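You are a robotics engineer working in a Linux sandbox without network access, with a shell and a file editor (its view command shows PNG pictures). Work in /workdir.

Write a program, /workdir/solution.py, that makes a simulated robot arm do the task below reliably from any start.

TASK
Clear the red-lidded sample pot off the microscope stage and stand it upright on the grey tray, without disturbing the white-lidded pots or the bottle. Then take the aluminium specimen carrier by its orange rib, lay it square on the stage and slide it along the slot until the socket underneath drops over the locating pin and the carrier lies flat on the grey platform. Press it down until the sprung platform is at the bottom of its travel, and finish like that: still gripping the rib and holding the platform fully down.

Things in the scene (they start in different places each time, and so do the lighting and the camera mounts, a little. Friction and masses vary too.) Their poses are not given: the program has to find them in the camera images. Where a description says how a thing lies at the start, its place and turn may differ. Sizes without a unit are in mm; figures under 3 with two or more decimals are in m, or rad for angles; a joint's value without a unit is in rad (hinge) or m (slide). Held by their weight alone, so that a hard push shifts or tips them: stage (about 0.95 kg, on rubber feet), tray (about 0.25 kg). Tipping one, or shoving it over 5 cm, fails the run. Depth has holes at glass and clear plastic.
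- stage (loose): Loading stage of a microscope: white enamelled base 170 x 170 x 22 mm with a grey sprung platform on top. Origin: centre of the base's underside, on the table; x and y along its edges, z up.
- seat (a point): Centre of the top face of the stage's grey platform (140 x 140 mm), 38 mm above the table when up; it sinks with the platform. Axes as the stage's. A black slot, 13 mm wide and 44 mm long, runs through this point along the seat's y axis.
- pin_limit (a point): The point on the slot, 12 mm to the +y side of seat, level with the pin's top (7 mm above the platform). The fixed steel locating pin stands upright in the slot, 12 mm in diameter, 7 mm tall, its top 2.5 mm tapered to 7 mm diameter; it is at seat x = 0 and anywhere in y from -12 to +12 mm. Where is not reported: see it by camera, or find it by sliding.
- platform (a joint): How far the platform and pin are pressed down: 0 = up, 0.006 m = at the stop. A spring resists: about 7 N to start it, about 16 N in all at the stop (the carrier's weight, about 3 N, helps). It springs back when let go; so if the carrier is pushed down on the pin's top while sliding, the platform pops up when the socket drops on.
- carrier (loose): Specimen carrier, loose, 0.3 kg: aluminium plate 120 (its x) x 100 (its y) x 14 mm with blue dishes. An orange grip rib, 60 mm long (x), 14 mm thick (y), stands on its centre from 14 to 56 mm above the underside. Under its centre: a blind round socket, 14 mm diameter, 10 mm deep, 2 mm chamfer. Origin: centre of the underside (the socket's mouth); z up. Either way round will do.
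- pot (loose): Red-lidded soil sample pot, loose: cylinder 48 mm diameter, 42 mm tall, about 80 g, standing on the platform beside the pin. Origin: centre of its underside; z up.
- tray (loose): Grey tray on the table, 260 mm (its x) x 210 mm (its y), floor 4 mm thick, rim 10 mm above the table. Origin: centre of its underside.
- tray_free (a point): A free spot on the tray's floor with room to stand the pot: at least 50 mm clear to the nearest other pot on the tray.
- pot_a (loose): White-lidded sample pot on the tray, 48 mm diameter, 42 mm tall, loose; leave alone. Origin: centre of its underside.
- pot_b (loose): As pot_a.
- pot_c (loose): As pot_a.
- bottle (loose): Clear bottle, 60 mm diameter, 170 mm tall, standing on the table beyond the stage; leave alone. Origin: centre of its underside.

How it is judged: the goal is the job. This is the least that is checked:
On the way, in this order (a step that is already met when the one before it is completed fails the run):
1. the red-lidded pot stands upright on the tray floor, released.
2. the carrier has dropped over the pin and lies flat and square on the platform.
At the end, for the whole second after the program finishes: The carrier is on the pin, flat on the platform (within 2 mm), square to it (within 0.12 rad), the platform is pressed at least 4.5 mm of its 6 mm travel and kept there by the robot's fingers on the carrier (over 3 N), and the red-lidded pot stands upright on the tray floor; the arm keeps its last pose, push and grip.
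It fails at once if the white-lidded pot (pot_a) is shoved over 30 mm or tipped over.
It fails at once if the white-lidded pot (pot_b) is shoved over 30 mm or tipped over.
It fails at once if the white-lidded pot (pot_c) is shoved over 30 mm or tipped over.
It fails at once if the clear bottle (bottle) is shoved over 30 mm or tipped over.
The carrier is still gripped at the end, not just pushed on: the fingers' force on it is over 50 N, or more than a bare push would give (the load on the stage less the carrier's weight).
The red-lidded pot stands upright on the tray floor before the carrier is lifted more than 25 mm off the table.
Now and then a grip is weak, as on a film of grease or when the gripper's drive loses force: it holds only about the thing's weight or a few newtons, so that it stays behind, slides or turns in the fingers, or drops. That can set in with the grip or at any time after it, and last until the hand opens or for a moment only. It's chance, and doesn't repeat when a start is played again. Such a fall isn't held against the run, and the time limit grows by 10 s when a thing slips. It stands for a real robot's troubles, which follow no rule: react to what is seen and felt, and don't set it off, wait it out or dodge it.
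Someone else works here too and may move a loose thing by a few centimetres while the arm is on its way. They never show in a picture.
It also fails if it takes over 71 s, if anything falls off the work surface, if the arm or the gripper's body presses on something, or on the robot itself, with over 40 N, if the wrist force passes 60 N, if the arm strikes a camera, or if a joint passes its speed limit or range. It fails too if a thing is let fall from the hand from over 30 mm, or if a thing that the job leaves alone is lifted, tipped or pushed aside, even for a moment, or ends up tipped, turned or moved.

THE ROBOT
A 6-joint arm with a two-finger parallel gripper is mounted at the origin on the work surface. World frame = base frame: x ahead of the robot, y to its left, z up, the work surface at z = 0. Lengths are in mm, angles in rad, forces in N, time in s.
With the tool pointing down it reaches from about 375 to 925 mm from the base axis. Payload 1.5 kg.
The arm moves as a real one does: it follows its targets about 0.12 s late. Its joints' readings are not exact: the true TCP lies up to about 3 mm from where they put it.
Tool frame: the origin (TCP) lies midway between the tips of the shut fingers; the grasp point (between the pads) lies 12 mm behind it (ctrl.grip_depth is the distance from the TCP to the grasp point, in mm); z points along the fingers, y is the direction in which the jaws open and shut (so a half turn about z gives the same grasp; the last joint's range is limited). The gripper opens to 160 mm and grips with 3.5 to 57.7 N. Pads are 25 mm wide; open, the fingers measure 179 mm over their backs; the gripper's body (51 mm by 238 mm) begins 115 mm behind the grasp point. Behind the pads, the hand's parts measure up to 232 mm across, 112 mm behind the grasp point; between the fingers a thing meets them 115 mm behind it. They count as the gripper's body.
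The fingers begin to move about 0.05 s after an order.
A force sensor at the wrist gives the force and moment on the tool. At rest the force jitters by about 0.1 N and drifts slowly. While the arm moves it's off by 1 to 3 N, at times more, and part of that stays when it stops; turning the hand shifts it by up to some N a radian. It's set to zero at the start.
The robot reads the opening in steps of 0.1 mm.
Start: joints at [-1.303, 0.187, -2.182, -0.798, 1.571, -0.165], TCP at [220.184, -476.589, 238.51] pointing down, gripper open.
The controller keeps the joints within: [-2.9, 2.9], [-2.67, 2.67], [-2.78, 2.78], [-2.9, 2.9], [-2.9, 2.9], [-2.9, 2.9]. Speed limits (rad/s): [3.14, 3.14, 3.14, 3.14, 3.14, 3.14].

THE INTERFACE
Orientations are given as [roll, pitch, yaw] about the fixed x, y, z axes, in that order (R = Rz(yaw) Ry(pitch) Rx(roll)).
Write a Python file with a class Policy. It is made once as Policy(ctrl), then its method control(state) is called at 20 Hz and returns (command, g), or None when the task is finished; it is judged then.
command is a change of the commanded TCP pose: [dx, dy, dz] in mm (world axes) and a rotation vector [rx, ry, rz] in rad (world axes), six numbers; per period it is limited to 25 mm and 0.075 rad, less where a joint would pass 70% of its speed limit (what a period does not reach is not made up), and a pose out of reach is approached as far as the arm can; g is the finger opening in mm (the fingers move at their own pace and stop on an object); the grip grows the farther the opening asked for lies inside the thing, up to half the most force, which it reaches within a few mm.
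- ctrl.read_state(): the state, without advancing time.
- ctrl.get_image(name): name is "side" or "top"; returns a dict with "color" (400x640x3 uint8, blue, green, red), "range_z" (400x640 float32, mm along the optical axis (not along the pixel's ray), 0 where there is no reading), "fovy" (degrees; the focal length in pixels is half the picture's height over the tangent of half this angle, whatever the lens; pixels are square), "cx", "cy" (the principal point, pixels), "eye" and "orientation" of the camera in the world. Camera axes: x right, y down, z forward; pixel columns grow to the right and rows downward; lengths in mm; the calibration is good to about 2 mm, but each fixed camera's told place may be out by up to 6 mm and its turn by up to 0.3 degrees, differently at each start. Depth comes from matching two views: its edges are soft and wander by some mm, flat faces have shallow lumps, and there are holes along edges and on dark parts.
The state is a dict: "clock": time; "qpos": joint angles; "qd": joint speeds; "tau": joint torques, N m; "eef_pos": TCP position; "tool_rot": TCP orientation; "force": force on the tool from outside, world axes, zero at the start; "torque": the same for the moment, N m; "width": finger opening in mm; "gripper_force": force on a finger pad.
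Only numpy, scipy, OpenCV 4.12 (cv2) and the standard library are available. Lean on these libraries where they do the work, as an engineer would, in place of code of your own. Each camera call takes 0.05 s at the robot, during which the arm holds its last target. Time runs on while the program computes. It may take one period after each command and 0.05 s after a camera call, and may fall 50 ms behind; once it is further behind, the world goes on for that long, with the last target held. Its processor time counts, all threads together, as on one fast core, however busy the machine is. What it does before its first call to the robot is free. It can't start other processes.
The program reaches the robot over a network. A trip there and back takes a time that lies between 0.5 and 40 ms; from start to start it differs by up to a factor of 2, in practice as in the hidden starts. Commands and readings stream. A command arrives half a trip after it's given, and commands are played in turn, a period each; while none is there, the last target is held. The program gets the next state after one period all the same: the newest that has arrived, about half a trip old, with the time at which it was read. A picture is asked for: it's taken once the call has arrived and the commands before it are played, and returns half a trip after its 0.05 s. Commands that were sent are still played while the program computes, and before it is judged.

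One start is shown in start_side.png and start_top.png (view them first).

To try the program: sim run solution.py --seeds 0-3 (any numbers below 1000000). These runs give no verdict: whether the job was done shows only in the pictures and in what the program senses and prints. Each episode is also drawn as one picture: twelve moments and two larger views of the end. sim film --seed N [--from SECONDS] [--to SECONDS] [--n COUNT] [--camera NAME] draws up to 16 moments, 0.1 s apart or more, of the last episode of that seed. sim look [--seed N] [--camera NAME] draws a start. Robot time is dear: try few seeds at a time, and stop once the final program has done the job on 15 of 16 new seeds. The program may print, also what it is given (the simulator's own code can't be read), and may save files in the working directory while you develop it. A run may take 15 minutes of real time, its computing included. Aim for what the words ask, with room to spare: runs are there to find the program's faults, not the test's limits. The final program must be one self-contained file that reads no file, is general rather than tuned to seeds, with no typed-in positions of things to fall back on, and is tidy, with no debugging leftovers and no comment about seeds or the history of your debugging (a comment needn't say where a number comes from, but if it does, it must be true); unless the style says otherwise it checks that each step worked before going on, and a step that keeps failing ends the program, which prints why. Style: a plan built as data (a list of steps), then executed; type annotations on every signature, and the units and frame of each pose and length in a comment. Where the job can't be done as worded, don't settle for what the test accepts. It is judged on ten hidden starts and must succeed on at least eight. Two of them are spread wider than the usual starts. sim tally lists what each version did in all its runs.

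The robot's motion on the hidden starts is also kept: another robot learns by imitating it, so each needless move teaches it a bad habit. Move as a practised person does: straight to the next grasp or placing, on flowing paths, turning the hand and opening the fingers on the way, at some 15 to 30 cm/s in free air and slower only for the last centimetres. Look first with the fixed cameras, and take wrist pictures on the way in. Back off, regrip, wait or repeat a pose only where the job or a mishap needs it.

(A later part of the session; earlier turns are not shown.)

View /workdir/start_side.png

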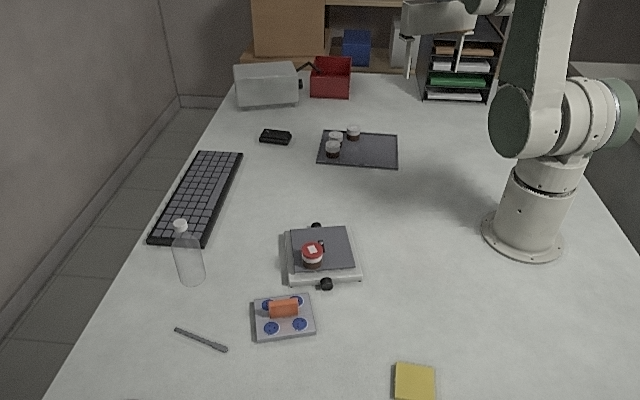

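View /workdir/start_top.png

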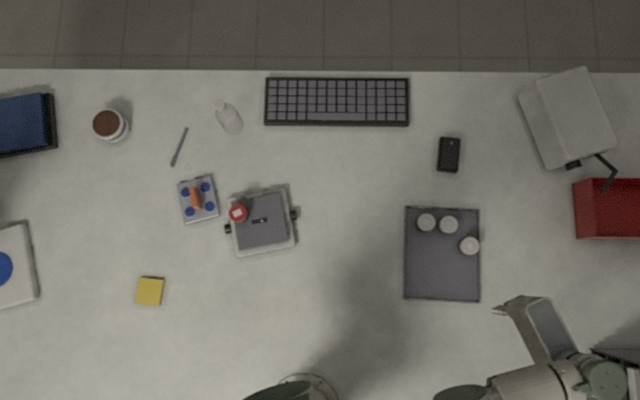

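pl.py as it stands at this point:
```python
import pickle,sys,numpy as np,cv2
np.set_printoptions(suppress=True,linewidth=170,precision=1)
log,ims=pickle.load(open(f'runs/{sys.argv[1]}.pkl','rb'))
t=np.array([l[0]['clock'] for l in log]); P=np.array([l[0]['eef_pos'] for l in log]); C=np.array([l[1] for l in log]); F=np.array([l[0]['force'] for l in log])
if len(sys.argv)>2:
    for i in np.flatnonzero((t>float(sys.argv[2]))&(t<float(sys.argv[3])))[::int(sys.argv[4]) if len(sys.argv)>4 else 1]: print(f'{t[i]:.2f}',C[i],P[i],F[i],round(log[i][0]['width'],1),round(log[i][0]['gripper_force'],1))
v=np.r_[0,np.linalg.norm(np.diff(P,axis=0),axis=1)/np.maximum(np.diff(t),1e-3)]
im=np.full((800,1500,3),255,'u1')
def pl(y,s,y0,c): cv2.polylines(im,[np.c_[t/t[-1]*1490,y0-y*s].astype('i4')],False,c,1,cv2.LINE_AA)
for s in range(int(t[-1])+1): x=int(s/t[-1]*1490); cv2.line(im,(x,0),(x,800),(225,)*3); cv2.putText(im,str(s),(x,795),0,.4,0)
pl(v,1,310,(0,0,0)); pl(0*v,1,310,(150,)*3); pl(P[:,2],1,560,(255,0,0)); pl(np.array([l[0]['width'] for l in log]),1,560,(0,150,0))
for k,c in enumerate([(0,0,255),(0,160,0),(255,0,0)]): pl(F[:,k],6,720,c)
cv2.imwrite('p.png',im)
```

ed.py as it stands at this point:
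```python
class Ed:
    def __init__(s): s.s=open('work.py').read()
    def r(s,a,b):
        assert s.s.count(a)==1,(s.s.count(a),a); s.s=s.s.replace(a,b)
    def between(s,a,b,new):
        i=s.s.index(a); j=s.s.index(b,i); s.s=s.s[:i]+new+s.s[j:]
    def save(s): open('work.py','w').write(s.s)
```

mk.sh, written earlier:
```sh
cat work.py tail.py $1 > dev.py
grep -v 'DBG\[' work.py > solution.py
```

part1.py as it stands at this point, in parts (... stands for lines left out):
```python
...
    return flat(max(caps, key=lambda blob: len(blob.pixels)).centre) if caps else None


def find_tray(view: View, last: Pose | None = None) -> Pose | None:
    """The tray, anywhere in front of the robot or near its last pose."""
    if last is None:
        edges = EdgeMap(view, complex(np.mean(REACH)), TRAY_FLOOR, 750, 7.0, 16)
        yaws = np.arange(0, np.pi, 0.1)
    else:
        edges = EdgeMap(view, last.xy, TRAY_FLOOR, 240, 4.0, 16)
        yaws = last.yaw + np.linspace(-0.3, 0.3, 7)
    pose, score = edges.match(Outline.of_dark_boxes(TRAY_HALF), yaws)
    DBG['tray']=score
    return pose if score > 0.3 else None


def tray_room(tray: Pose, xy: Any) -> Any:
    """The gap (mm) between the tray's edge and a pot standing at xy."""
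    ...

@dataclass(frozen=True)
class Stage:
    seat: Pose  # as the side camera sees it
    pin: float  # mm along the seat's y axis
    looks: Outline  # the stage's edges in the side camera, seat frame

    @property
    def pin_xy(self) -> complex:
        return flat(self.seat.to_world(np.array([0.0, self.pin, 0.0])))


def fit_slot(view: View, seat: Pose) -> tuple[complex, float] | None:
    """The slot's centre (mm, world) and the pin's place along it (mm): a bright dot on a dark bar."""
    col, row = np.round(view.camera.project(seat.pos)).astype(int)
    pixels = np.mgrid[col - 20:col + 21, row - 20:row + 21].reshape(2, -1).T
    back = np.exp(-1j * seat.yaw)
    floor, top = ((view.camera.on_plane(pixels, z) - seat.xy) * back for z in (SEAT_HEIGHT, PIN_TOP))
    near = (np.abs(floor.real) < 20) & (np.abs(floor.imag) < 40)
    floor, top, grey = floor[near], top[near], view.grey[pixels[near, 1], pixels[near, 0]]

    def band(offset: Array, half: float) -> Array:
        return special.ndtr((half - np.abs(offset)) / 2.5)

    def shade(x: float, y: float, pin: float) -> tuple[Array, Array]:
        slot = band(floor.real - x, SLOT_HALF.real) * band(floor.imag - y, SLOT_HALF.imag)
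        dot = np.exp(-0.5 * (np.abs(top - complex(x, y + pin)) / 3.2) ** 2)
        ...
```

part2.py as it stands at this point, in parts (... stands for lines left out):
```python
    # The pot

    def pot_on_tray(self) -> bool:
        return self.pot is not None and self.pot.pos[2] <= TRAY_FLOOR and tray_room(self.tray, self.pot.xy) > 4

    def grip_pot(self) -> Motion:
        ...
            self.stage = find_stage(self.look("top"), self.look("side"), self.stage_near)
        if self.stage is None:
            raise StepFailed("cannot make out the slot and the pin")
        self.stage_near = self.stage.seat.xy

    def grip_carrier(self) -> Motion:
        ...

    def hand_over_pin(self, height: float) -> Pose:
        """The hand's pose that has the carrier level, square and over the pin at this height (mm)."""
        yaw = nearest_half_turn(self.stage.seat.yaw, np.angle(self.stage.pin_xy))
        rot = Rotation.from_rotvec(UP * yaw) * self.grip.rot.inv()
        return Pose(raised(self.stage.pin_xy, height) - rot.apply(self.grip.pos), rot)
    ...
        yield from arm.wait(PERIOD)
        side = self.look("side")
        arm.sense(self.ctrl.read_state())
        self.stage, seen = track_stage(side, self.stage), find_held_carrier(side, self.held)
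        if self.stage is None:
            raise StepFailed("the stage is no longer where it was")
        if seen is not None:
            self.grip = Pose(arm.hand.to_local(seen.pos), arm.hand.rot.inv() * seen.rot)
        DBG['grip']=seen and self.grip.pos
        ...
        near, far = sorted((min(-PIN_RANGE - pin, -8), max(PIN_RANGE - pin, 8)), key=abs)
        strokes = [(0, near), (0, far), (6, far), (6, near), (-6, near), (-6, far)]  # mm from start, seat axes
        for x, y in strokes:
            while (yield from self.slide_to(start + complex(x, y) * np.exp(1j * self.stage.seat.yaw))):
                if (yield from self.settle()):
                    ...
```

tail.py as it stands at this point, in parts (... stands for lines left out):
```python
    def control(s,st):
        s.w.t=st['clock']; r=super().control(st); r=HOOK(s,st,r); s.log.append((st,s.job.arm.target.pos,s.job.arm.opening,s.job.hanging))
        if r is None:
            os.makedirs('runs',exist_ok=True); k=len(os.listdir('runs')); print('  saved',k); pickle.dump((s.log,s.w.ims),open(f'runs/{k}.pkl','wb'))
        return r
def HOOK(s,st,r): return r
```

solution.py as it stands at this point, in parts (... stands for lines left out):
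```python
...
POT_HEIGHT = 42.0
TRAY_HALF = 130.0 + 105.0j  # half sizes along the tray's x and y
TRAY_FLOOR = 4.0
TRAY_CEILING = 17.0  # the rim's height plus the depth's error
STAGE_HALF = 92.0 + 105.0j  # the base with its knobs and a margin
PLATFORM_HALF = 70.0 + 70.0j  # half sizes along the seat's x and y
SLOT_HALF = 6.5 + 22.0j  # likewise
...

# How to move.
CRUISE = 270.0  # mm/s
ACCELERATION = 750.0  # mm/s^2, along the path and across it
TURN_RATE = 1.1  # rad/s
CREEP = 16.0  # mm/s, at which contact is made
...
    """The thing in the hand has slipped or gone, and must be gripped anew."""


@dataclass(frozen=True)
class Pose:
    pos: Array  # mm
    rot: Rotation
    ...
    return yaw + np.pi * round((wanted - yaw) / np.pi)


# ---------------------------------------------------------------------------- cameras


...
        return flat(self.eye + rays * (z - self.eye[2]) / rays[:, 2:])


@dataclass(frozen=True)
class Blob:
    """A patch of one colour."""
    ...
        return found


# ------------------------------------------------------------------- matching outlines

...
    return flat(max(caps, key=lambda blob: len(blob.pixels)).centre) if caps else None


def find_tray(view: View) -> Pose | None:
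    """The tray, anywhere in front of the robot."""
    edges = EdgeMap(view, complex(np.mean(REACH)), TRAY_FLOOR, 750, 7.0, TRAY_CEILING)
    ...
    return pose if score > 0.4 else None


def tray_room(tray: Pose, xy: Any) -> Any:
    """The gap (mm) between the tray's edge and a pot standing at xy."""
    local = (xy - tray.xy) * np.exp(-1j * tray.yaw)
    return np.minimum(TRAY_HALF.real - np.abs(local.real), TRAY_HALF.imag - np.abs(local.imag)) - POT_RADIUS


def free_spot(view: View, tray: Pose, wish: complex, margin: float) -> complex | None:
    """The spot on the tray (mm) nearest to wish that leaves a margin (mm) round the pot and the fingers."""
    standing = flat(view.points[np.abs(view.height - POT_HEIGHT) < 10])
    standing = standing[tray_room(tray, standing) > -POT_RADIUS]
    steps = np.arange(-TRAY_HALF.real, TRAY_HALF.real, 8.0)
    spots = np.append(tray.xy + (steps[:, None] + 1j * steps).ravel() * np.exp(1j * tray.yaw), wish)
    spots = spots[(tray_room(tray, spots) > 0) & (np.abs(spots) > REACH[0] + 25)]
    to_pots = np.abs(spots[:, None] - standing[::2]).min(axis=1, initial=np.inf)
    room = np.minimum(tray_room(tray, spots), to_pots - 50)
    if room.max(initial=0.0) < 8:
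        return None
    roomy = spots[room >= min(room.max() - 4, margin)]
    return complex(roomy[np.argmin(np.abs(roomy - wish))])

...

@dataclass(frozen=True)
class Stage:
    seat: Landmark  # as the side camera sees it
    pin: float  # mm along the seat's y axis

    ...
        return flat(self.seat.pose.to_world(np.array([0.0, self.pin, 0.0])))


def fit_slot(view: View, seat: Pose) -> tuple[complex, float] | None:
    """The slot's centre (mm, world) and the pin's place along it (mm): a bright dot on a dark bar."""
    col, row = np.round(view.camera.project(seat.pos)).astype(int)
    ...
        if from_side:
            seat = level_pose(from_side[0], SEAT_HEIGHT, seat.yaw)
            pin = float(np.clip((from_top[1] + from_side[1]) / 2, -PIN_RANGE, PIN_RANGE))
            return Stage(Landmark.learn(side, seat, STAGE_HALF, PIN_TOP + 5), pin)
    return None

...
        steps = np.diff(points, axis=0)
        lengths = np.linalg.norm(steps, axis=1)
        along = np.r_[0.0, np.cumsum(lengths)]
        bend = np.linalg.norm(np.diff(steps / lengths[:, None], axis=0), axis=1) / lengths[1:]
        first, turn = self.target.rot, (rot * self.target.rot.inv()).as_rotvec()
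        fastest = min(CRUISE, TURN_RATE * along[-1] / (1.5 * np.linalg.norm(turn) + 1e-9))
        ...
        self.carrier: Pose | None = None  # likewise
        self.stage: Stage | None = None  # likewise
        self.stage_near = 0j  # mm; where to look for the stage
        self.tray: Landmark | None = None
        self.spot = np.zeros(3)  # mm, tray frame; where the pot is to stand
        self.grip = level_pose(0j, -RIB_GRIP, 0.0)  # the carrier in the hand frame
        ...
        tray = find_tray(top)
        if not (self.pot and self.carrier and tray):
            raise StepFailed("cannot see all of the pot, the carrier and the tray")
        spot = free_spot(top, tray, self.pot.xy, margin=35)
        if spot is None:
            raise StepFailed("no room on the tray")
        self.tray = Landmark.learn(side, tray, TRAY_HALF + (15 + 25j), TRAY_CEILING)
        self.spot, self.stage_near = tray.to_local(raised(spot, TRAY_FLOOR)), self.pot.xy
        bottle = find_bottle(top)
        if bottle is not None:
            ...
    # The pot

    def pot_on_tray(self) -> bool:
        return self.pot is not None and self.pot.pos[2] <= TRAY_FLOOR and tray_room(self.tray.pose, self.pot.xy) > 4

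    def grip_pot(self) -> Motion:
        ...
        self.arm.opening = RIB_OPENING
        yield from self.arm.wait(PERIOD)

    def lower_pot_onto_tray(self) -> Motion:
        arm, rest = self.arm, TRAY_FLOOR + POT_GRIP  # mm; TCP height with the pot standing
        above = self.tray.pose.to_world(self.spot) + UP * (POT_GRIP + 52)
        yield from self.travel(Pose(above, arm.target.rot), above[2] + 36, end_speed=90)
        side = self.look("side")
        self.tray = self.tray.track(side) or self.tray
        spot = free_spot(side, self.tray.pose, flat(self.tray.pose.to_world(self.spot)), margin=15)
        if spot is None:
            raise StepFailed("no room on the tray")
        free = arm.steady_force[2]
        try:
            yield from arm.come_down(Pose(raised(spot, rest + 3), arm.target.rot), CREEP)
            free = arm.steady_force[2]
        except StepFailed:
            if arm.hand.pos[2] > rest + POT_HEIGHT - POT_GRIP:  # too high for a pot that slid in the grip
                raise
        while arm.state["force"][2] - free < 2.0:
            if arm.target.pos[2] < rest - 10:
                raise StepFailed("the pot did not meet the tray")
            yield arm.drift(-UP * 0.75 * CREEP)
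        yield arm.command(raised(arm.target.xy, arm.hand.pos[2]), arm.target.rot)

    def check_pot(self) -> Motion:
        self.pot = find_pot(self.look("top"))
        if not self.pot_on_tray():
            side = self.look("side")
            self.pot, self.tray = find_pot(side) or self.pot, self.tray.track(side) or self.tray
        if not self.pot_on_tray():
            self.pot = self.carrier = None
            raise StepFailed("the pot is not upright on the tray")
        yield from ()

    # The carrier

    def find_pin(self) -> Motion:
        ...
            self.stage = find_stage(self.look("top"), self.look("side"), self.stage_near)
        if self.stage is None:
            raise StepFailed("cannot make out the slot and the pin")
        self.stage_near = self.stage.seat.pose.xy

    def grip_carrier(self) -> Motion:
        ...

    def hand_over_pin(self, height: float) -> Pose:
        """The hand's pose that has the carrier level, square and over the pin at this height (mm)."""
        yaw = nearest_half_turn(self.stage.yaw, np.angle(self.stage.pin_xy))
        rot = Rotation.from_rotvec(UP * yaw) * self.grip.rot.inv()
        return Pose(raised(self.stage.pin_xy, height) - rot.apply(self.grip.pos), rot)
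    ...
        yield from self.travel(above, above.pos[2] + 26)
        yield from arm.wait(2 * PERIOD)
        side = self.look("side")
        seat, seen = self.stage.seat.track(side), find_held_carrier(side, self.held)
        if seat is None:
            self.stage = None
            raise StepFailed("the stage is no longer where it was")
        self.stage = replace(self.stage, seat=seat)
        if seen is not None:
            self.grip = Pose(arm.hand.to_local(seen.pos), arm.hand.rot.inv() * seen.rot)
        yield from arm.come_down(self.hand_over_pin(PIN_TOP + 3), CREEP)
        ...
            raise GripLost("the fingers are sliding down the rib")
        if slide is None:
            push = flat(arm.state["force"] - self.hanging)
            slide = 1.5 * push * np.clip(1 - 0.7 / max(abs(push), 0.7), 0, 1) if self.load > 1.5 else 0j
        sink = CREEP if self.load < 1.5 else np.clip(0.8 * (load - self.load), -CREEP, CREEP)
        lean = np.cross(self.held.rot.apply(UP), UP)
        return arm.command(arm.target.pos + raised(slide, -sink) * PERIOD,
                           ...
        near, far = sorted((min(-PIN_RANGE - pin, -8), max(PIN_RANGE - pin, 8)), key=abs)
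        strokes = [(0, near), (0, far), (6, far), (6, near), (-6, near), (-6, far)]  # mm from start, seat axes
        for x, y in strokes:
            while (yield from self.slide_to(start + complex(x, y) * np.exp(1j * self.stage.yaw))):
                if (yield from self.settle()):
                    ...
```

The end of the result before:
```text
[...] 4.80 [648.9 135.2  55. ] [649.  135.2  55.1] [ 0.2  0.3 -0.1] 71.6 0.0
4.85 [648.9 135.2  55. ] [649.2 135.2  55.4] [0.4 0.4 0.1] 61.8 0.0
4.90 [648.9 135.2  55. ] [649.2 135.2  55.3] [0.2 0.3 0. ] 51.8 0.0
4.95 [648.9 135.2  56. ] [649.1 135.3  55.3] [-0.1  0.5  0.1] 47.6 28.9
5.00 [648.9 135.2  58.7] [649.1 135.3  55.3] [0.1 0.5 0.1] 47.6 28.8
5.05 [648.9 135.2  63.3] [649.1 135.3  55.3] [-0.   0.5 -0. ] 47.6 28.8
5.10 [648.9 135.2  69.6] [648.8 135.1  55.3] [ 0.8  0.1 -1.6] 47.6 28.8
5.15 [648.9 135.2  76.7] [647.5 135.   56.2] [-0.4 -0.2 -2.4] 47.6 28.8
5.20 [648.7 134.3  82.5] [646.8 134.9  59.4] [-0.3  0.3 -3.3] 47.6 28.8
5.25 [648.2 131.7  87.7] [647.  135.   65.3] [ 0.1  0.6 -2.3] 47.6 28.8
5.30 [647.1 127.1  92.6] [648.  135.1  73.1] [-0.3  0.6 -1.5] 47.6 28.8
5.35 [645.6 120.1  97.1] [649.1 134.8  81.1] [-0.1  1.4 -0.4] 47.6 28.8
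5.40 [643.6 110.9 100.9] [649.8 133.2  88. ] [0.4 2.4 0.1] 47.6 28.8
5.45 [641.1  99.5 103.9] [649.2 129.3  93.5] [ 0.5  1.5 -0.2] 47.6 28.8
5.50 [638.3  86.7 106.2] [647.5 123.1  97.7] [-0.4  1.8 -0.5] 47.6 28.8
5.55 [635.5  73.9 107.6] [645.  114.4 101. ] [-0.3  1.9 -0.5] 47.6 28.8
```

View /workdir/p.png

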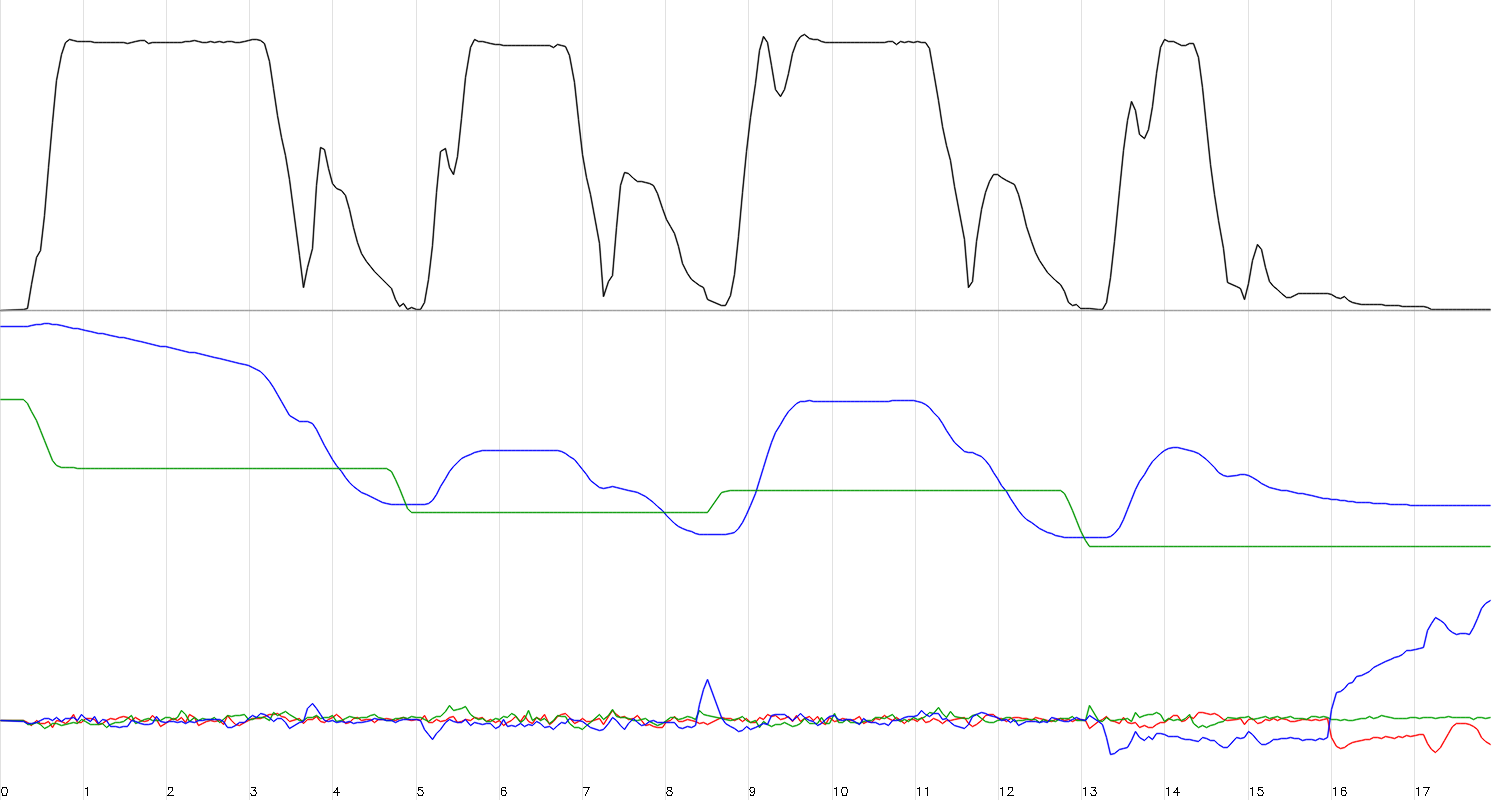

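```bash
cd /workdir; python3 pl.py 4 3.0 4.1;python3 pl.py 3 2.6 3.5
```

```text
3.03 [630.5 108.9 183.2] [603.5  73.8 193. ] [0.2 0.  0.8] 92.0 0.0
3.08 [636.6 117.7 177.7] [611.2  84.7 190.9] [0.2 0.4 0.3] 92.0 0.0
3.13 [641.4 124.4 171.6] [618.9  95.4 188.1] [0.3 0.4 1.1] 92.0 0.0
3.18 [644.8 129.4 165. ] [626.3 105.8 184.1] [0.7 0.4 1. ] 92.0 0.0
3.23 [647.2 132.7 157.8] [632.5 115.2 178.9] [ 1.  -0.1  0.4] 92.0 0.0
3.28 [648.4 134.5 151.2] [637.2 122.9 172.5] [ 0.9  1.3 -0.3] 92.0 0.0
3.33 [648.8 135.1 146.1] [640.9 128.7 165.6] [1.1 0.8 0.2] 92.0 0.0
3.38 [648.9 135.2 142.9] [643.5 132.8 158.5] [0.6 1.1 0.3] 92.0 0.0
3.43 [648.9 135.2 140. ] [644.6 135.2 151.2] [ 0.4  1.5 -0.4] 92.0 0.0
3.48 [648.9 135.2 136.4] [644.7 136.1 144.7] [-0.3  1.  -1.4] 92.0 0.0
3.60 [648.9 135.2 131. ] [646.8 135.9 138.8] [ 0.3 -0.1 -0.4] 92.0 0.0
3.65 [648.9 135.2 124.7] [647.8 136.3 138.9] [-0.6 -0.  -0.2] 92.0 0.0
3.70 [648.9 135.2 118.4] [649.9 136.7 138.9] [0.  0.4 2. ] 92.0 0.0
3.75 [648.9 135.2 112.2] [651.3 136.5 136.2] [0.1 0.4 2.7] 92.0 0.0
3.80 [648.9 135.2 105.9] [650.9 136.1 130. ] [0.5 0.7 1.9] 92.0 0.0
3.85 [648.9 135.2  99.6] [649.5 135.8 122. ] [-0.3  0.3  0.9] 92.0 0.0
3.90 [648.9 135.2  93.4] [648.3 135.5 114.1] [-0.5  0.5 -0.2] 92.0 0.0
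3.95 [648.9 135.2  87.3] [648.  135.3 107. ] [ 0.2  0.4 -0.2] 92.0 0.0
4.00 [648.9 135.2  81.9] [648.1 135.3 100.7] [ 0.4  0.8 -0.2] 92.0 0.0
4.05 [648.9 135.2  77.3] [648.5 135.3  94.6] [ 0.9 -0.2 -0.3] 92.0 0.0
2.63 [573.5 -11.  164.7] [555.8 -31.6 184.2] [ 1.2  0.6 -0.5] 92.0 0.0
2.68 [575.9  -7.8 157.5] [562.4 -22.9 178.8] [ 0.7  0.9 -0.5] 92.0 0.0
2.73 [577.1  -6.2 151. ] [567.5 -15.9 172.5] [1.1 1.3 0.3] 92.0 0.0
2.78 [577.6  -5.6 146. ] [571.2 -10.7 165.6] [ 0.4  0.3 -0.1] 92.0 0.0
2.83 [577.6  -5.5 142.8] [573.6  -7.  158.4] [0.6 1.1 0.1] 92.0 0.0
2.88 [577.7  -5.5 140. ] [574.5  -4.9 151.3] [-0.3  0.3 -1.3] 92.0 0.0
2.93 [577.7  -5.5 136.4] [575.   -4.  145.6] [-0.1  0.6 -1.9] 92.0 0.0
3.03 [577.7  -5.5 131. ] [576.   -4.3 139.7] [-0.1 -0.4 -1.6] 92.0 0.0
3.08 [577.7  -5.5 124.8] [576.8  -4.3 139. ] [-1.4  0.  -0.8] 92.0 0.0
3.13 [577.7  -5.5 118.5] [578.9  -4.4 138.2] [-0.2  0.2  1.4] 92.0 0.0
3.18 [577.7  -5.5 112.2] [580.   -4.9 134.7] [ 0.  -0.1  1.4] 92.0 0.0
3.23 [577.7  -5.5 105.9] [579.6  -5.  128.4] [-0.2 -0.5  0.2] 92.0 0.0
3.28 [577.7  -5.5  99.7] [578.5  -4.9 121.2] [ 0.1 -0.1 -0.6] 92.0 0.0
3.33 [577.7  -5.5  93.4] [578.1  -4.9 114.4] [-0.1 -0.6 -0.6] 92.0 0.0
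3.38 [577.7  -5.5  87.3] [578.1  -4.9 107.9] [-0.8 -0.4 -0.5] 92.0 0.0
3.43 [577.7  -5.5  82. ] [578.2  -4.9 101.6] [-0.9  0.   0. ] 92.0 0.0
3.48 [577.7  -5.5  77.3] [578.3  -5.   95.4] [-0.1  0.2 -0.1] 92.0 0.0
```

```bash
cd /workdir; python3 - <<'E'
from ed import Ed
e=Ed()
e.r("axis=0), axis=1) / lengths[1:]","axis=0), axis=1) * 2 / (lengths[:-1] + lengths[1:])")
e.r("ACCELERATION = 750.0","ACCELERATION = 650.0")
e.r("0.8 * (load - self.load)","1.1 * (load - self.load)")
e.r("slide = 1.5 * push * np.clip(1 - 0.7 / max(abs(push), 0.7), 0, 1)","slide = 1.2 * push * (1 - 0.7 / max(abs(push), 0.7))")
e.between("@dataclass(frozen=True)\nclass Landmark","# -------------------","")
e.between("def find_tray(","def tray_room",'''def find_tray(view: View, last: Pose | None = None) -> Pose | None:
    """The tray, anywhere in front of the robot, or near its last pose."""
    if last is None:
        centre, half, cell, yaws = complex(np.mean(REACH)), 750, 7.0, np.arange(0, np.pi, 0.1)
    else:
        centre, half, cell, yaws = last.xy, 250, 5.0, last.yaw + np.linspace(-0.3, 0.3, 7)
    edges = EdgeMap(view, centre, TRAY_FLOOR, half, cell, ceiling=17)
    pose, score = edges.match(Outline.of_dark_boxes(TRAY_HALF), yaws)
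    DBG['tray']=score
    return pose if score > 0.4 else None


''')
e.r("TRAY_CEILING = 17.0  # the rim's height plus the depth's error\n","")
e.r('''def free_spot(view: View, tray: Pose, wish: complex, margin: float) -> complex | None:
    """The spot on the tray (mm) nearest to wish that leaves a margin (mm) round the pot and the fingers."""''','''def free_spot(view: View, tray: Pose, wish: complex) -> complex | None:
    """Among the roomiest spots on the tray (mm), the one nearest to wish.

    The room round the pot and the fingers also allows for the tray being nudged later.
    """''')
e.r("np.append(tray.xy + (steps[:, None] + 1j * steps).ravel() * np.exp(1j * tray.yaw), wish)","tray.xy + (steps[:, None] + 1j * steps).ravel() * np.exp(1j * tray.yaw)")
e.r("TRAY_HALF.real, 8.0)","TRAY_HALF.real, 5.0)")
e.r("    roomy = spots[room >= min(room.max() - 4, margin)]","    DBG['room']=room.max()\n    roomy = spots[room >= room.max() - 3]")
e.between("    seat: Landmark ","def fit_slot",'''    seat: Pose  # as the side camera sees it
    pin: float  # mm along the seat's y axis
    outline: Outline  # the stage's edges in the side camera, seat frame

    @property
    def pin_xy(self) -> complex:
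        return flat(self.seat.to_world(np.array([0.0, self.pin, 0.0])))


def stage_edges(side: View, seat: Pose) -> EdgeMap:
    return EdgeMap(side, seat.xy, SEAT_HEIGHT, 230, 3.0, ceiling=PIN_TOP + 5)


def track_stage(side: View, stage: Stage) -> Stage | None:
    """The stage where it is now, by what of it shows past the carrier and the hand."""
    yaws = stage.seat.yaw + np.linspace(-0.32, 0.32, 9)
    seat, score = stage_edges(side, stage.seat).match(stage.outline, yaws)
    DBG['track']=score,seat.xy-stage.seat.xy,seat.yaw-stage.seat.yaw
    return replace(stage, seat=seat) if score > 0.2 else None


''')
e.r("Stage(Landmark.learn(side, seat, STAGE_HALF, PIN_TOP + 5), pin)","Stage(seat, pin, stage_edges(side, seat).learn(seat, STAGE_HALF))")
e.s=e.s.replace("self.stage.yaw","self.stage.seat.yaw").replace("self.stage.seat.pose.xy","self.stage.seat.xy").replace("self.tray.pose","self.tray")
e.r("""        seat, seen = self.stage.seat.track(side), find_held_carrier(side, self.held)
        if seat is None:
            self.stage = None
            raise StepFailed("the stage is no longer where it was")
        self.stage = replace(self.stage, seat=seat)
""","""        self.stage, seen = track_stage(side, self.stage), find_held_carrier(side, self.held)
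        if self.stage is None:
            raise StepFailed("the stage is no longer where it was")
""")
e.r("self.tray: Landmark | None = None","self.tray: Pose | None = None")
e.r("""        self.tray = Landmark.learn(side, tray, TRAY_HALF + (15 + 25j), TRAY_CEILING)
        self.spot, self.stage_near = tray""","""        self.tray, self.spot, self.stage_near = tray, tray""")
e.r(", self.pot.xy, margin=35)",", self.pot.xy)")
e.between("    def lower_pot_onto_tray","    # The carrier",'''    def lower_pot_onto_tray(self) -> Motion:
        """Carry the pot to its spot and lower it until the tray takes its weight."""
        arm = self.arm
        rest = self.tray.to_world(self.spot) + UP * POT_GRIP  # mm; the TCP with the pot standing
        yield from self.travel(Pose(rest + UP * 35, arm.target.rot), rest[2] + 82, end_speed=125)
        free = arm.steady_force[2]
        try:
            yield from arm.come_down(Pose(rest + UP * 2, arm.target.rot), CREEP)
            free = arm.steady_force[2]
        except StepFailed:
            if arm.hand.pos[2] > rest[2] + POT_HEIGHT - POT_GRIP:  # too high for a pot that slid in the grip
                raise
        while arm.state["force"][2] - free < 2.0:
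            if arm.target.pos[2] < rest[2] - 10:
                raise StepFailed("the pot did not meet the tray")
            yield arm.drift(-UP * 0.75 * CREEP)
        DBG['touch']=arm.hand.pos[2]-rest[2]
        yield arm.command(raised(arm.target.xy, arm.hand.pos[2]), arm.target.rot)

    def check_pot(self) -> Motion:
        top = self.look("top")
        self.tray = find_tray(top, self.tray) or self.tray
        self.pot = find_pot(top) or find_pot(self.look("side"))
        DBG['potroom']=self.pot and tray_room(self.tray,self.pot.xy)
        if not self.pot_on_tray():
            self.pot = self.carrier = None
            raise StepFailed("the pot is not upright on the tray")
        yield from ()

''')
e.r("tray_room(self.tray, self.pot.xy) > 4","tray_room(self.tray, self.pot.xy) > 8")
e.save()
E
cat > hook_drop.py <<'E'
_H={}
def HOOK(s,st,r):
    j=s.job
    if r is None: return r
    if 'p0' not in _H and j.arm.grips(48) and st['gripper_force']>20: _H['p0']=st['eef_pos'].copy(); _H['d']=[25,70,130,260][int(abs(st['eef_pos'][0]))%4]
    if 'p0' in _H and 't' not in _H and np.linalg.norm(st['eef_pos'][:2]-_H['p0'][:2])>_H['d']: _H['t']=st['clock']; print('  INJECT drop',_H['d'],st['clock'])
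    if 't' in _H and st['clock']-_H['t']<0.22: return r[0],51.
    return r
E
sh mk.sh hook_drop.py; sim run dev.py --seeds 6-9
```

```text
seed 6: ran (21.34 s, 0.13 s of it while the program computed)
  peaks (forces smoothed over 0.04 s; joint_speed as a share of its limit): {'wrist_N': 19.3, 'joint_speed': 0.23}
  printed:
      0.00 survey: pot=(82.25 24.97) radii=(11.95 12.72) tray=0.85 room=51.00 
      4.85 grip pot: pot=(81.78 24.74) pick=[-0.22  0.28  0.  ] 
      INJECT drop 260 6.4
      6.80 FAIL stand pot on tray:  
    6.8 s, 'stand pot on tray' failed: the fingers closed to 39.9 mm
      7.95 grip pot: pot=(45.49 24.19) 
      7.95 stand pot on tray:  
      7.95 find pin: stage=(0.66 P[603.1   85.22  38.  ]-0.042) slot=[  0.2  -1.4   4.   87.   61.5 135.3   9.4] pins=((601.46+86.10j 4.26) (601.59+84.65j 4.00) P[603.1   85.22  38.  ]-0.042) 
      11.93 grip carrier: radii=(14.33 14.45) pick=[1.43 0.53 0.  ] 
      11.93 check pot: tray=0.86 pot=(47.31 22.20) potroom=67.33 
      12.49 FAIL carry over pin:  
    12.5 s, 'carry over pin' failed: the fingers closed to 4.0 mm
      15.82 grip carrier: radii=(14.70 14.58) pick=[0. 0. 0.] 
      15.82 check pot: tray=0.85 pot=(46.14 22.33) potroom=67.47 
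      18.33 carry over pin: track=(0.45 -0.02-0.01j -0.00) radii=(14.47 13.50) rise=-0.41 change=[-0.66  2.   -0.  ] grip=[ -0.78   1.97 -22.26] 
      19.13 seat on pin:  ride=-0.0
      20.04 press: radii=(14.07 13.97) rise=-0.20 change=[ 0.61 -0.36 -0.01] end=((31.88 1.85+0.46j) 22.23 31.89) 
    Done: the carrier is on the pin, held down with 22 N.
      saved 9
seed 7: ran (18.75 s, 0.14 s of it while the program computed)
  peaks (forces smoothed over 0.04 s; joint_speed as a share of its limit): {'wrist_N': 8.7, 'joint_speed': 0.36}
  printed:
      0.00 survey: pot=(82.63 23.22) radii=(14.27 13.56) tray=0.88 room=51.00 
      4.37 grip pot: pot=(81.02 23.62) pick=[ 0.02 -0.8   0.  ] 
      INJECT drop 25 5.0167
      5.42 FAIL stand pot on tray:  
    5.4 s, 'stand pot on tray' failed: the fingers closed to 39.9 mm
      8.99 grip pot: pot=(78.26 23.57) pick=[0. 0. 0.] 
      11.84 stand pot on tray: touch=0.31 
      13.51 FAIL find pin: stage=(0.73 P[583.05 -44.61  38.  ]1.439) slot=[  4.5   2.   -3.9  85.1  27.7 -22.7   7.7] 
    13.5 s, 'find pin' failed: cannot make out the slot and the pin
      14.78 FAIL find pin: stage=(0.74 P[583.11 -44.68  38.  ]1.439) slot=[  4.5   2.2  -3.6  85.   27.9 -22.9   7.7] 
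    14.8 s, 'find pin' failed: cannot make out the slot and the pin
      16.06 FAIL find pin: stage=(0.74 P[582.96 -44.63  38.  ]1.439) slot=[  4.8   2.2  -4.2  85.   28.3 -23.5   7.5] 
    16.1 s, 'find pin' failed: cannot make out the slot and the pin
      17.33 FAIL find pin: stage=(0.74 P[583.09 -44.6   38.  ]1.441) slot=[  4.6   2.   -3.7  84.8  28.1 -21.6   7.8] 
    17.3 s, 'find pin' failed: cannot make out the slot and the pin
    Giving up: 'find pin' failed 4 times.
      saved 8
seed 8: ran (14.62 s, 0.12 s of it while the program computed)
  peaks (forces smoothed over 0.04 s; joint_speed as a share of its limit): {'wrist_N': 2.42, 'joint_speed': 0.2}
  printed:
      0.00 survey: pot=(81.60 22.17) radii=(12.40 12.94) tray=0.85 room=48.82 
      4.64 grip pot: pot=(82.58 23.05) pick=[-1.33 -0.52  0.  ] 
      INJECT drop 130 5.6917
      6.09 FAIL stand pot on tray:  
    6.1 s, 'stand pot on tray' failed: the fingers closed to 39.9 mm
      8.61 FAIL grip pot:  
    8.6 s, 'grip pot' failed: cannot see it standing anywhere within reach
      10.14 FAIL grip pot:  
    10.1 s, 'grip pot' failed: cannot see it standing anywhere within reach
      11.67 FAIL grip pot:  
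    11.7 s, 'grip pot' failed: cannot see it standing anywhere within reach
      13.20 FAIL grip pot:  
    13.2 s, 'grip pot' failed: cannot see it standing anywhere within reach
    Giving up: 'grip pot' failed 4 times.
      saved 6
seed 9: ran (14.58 s, 0.12 s of it while the program computed)
  peaks (forces smoothed over 0.04 s; joint_speed as a share of its limit): {'wrist_N': 2.44, 'joint_speed': 0.21}; upsets: ['carrier was moved 22 mm at 3.8 s']
  printed:
      0.00 survey: pot=(80.71 21.39) radii=(12.13 11.94) tray=0.84 room=51.00 
      4.58 grip pot: pot=(81.76 22.00) pick=[ 0.42 -0.77  0.  ] 
      INJECT drop 130 5.625
      6.03 FAIL stand pot on tray:  
    6.0 s, 'stand pot on tray' failed: the fingers closed to 38.4 mm
      8.63 FAIL grip pot: pot=(35.47 17.19) 
    8.6 s, 'grip pot' failed: cannot see it standing anywhere within reach
      10.15 FAIL grip pot:  
    10.2 s, 'grip pot' failed: cannot see it standing anywhere within reach
      11.67 FAIL grip pot:  
    11.7 s, 'grip pot' failed: cannot see it standing anywhere within reach
      13.18 FAIL grip pot:  
    13.2 s, 'grip pot' failed: cannot see it standing anywhere within reach
    Giving up: 'grip pot' failed 4 times.
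      saved 7
seed 6 drawn, picture: /workdir/pics/film_19_6.png
seed 7 drawn, picture: /workdir/pics/film_19_7.png
seed 8 drawn, picture: /workdir/pics/film_19_8.png
seed 9 drawn, picture: /workdir/pics/film_19_9.png
4 run
```

View /workdir/pics/film_19_8.png

View /workdir/pics/film_19_9.png

```bash
cd /workdir; cat > t3.py <<'E'
import work,pickle; from work import *; work.DBG={}
rows=[]
def patch(v,xy,z,half=45,n=250):
    g=np.linspace(half,-half,n); G=xy+(g[:,None]+1j*g[None,:])
    return cv2.convertScaleAbs(cv2.remap(v.colour,v.camera.project(raised(G,z)).astype('f4'),None,cv2.INTER_CUBIC),alpha=1.5)
log,ims=pickle.load(open('runs/8.pkl','rb')); C={n:Camera(im) for t,n,im in ims[:2]}
V=[(t,n,View(C[n],im)) for t,n,im in ims if t>11][:6]
rows.append(np.hstack([patch(v,583-44j,38) for t,n,v in V]))
top,side=V[0][2],V[1][2]
for y in (1.439,1.439-np.pi/2):
  for v in (top,side): print(fit_slot(v,level_pose(583-44j,38,y)),work.DBG['slot'])
for k in (6,7):
    log,ims=pickle.load(open(f'runs/{k}.pkl','rb')); C={n:Camera(im) for t,n,im in ims[:2]}; r=[]
    for t,n,im in ims[3:9]:
        v=View(C[n],im); b=v.blobs(v.hue_mask(0,4,95)|v.hue_mask(170,180,95),(8,700)); print(k,t,n,[(x.centre.round(),len(x.pixels)) for x in b])
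        c=b[0].centre if b else np.array([600,-100,20.])
        r.append(patch(v,flat(c),c[2],90))
    rows.append(np.hstack(r))
cv2.imwrite('o1.png',np.vstack(rows))
E
python3 t3.py
```

View /workdir/o1.png

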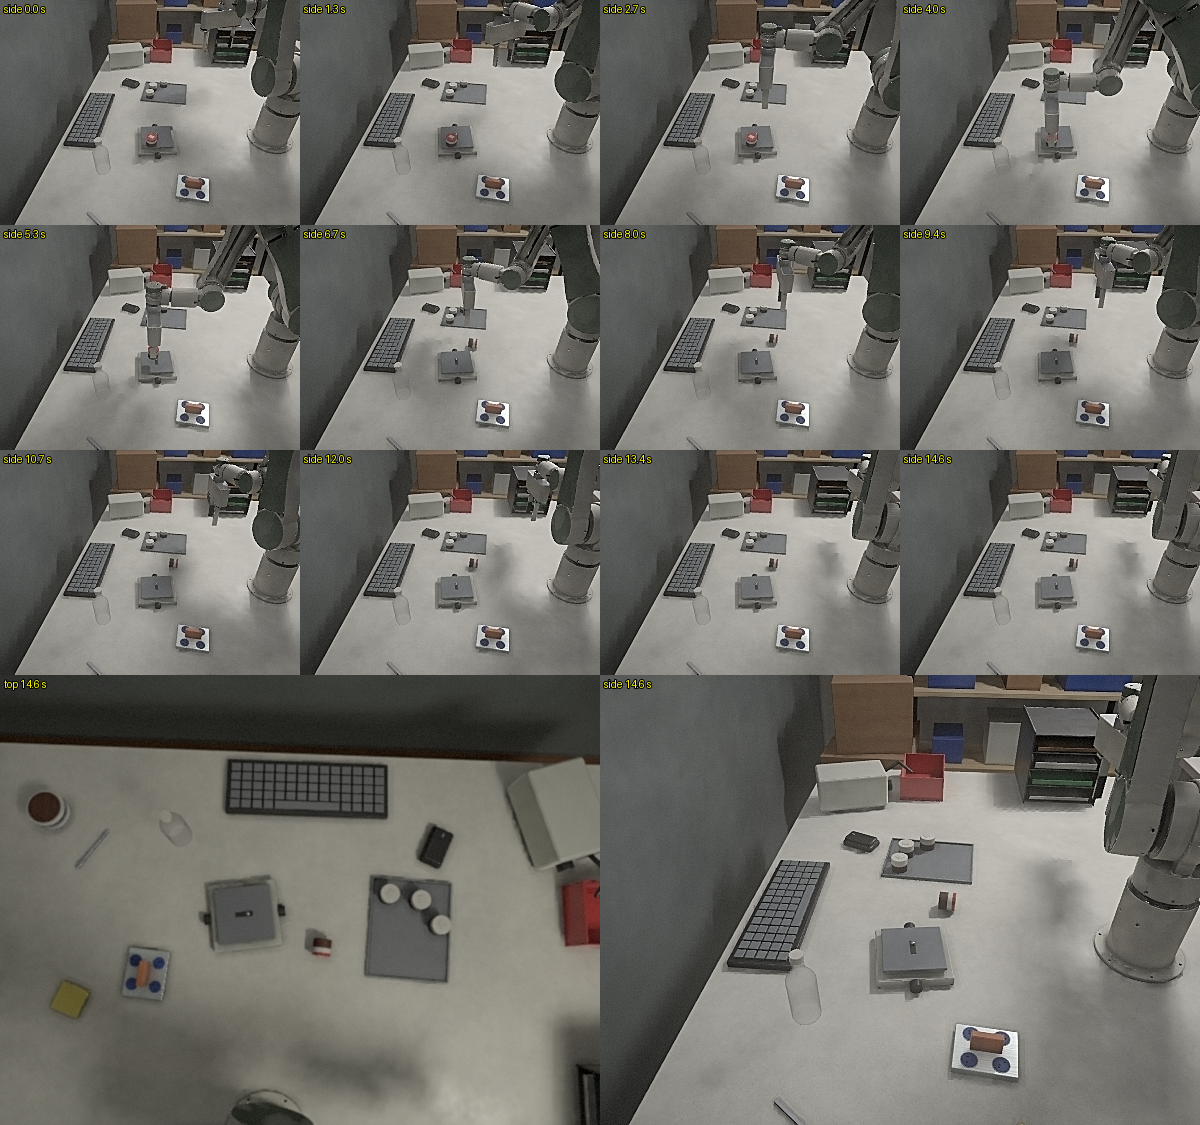

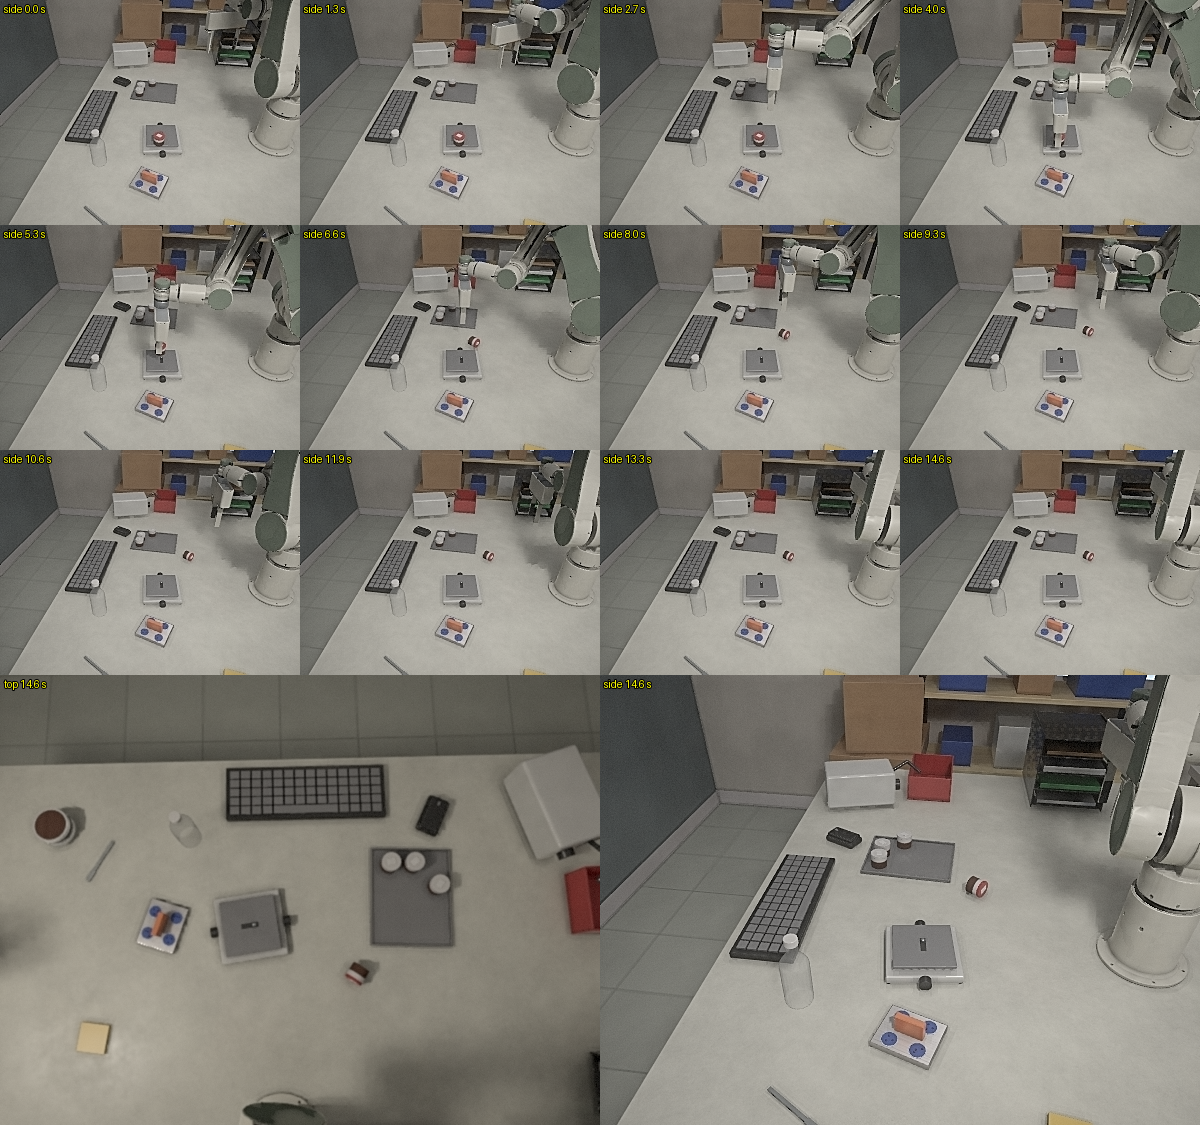

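```text
None [ -5.1   8.   -8.1  82.8   3.  -63.6  10.8]
None [ -3.8   7.2 -15.   93.8  -2.2 -93.4  17.8]
(np.complex128(584.5156728533458-45.797345650802185j), 7.547465110585456) [ 1.7 -1.6  7.5 86.1 43.1 83.4  4.1]
None [  8.5   1.5  19.9  99.1  34.  -51.7  15.1]
6 7.2417 side []
6 7.2417 top []
6 8.6083 top []
6 8.6083 side []
6 8.975 side []
6 8.975 top []
7 7.175 side [(array([ 430., -103.,   41.]), 41)]
7 7.175 top []
7 8.6333 top []
7 8.6333 side [(array([ 390., -162.,   36.]), 35)]
7 8.9917 side [(array([ 387., -167.,   36.]), 29)]
7 8.9917 top []
```

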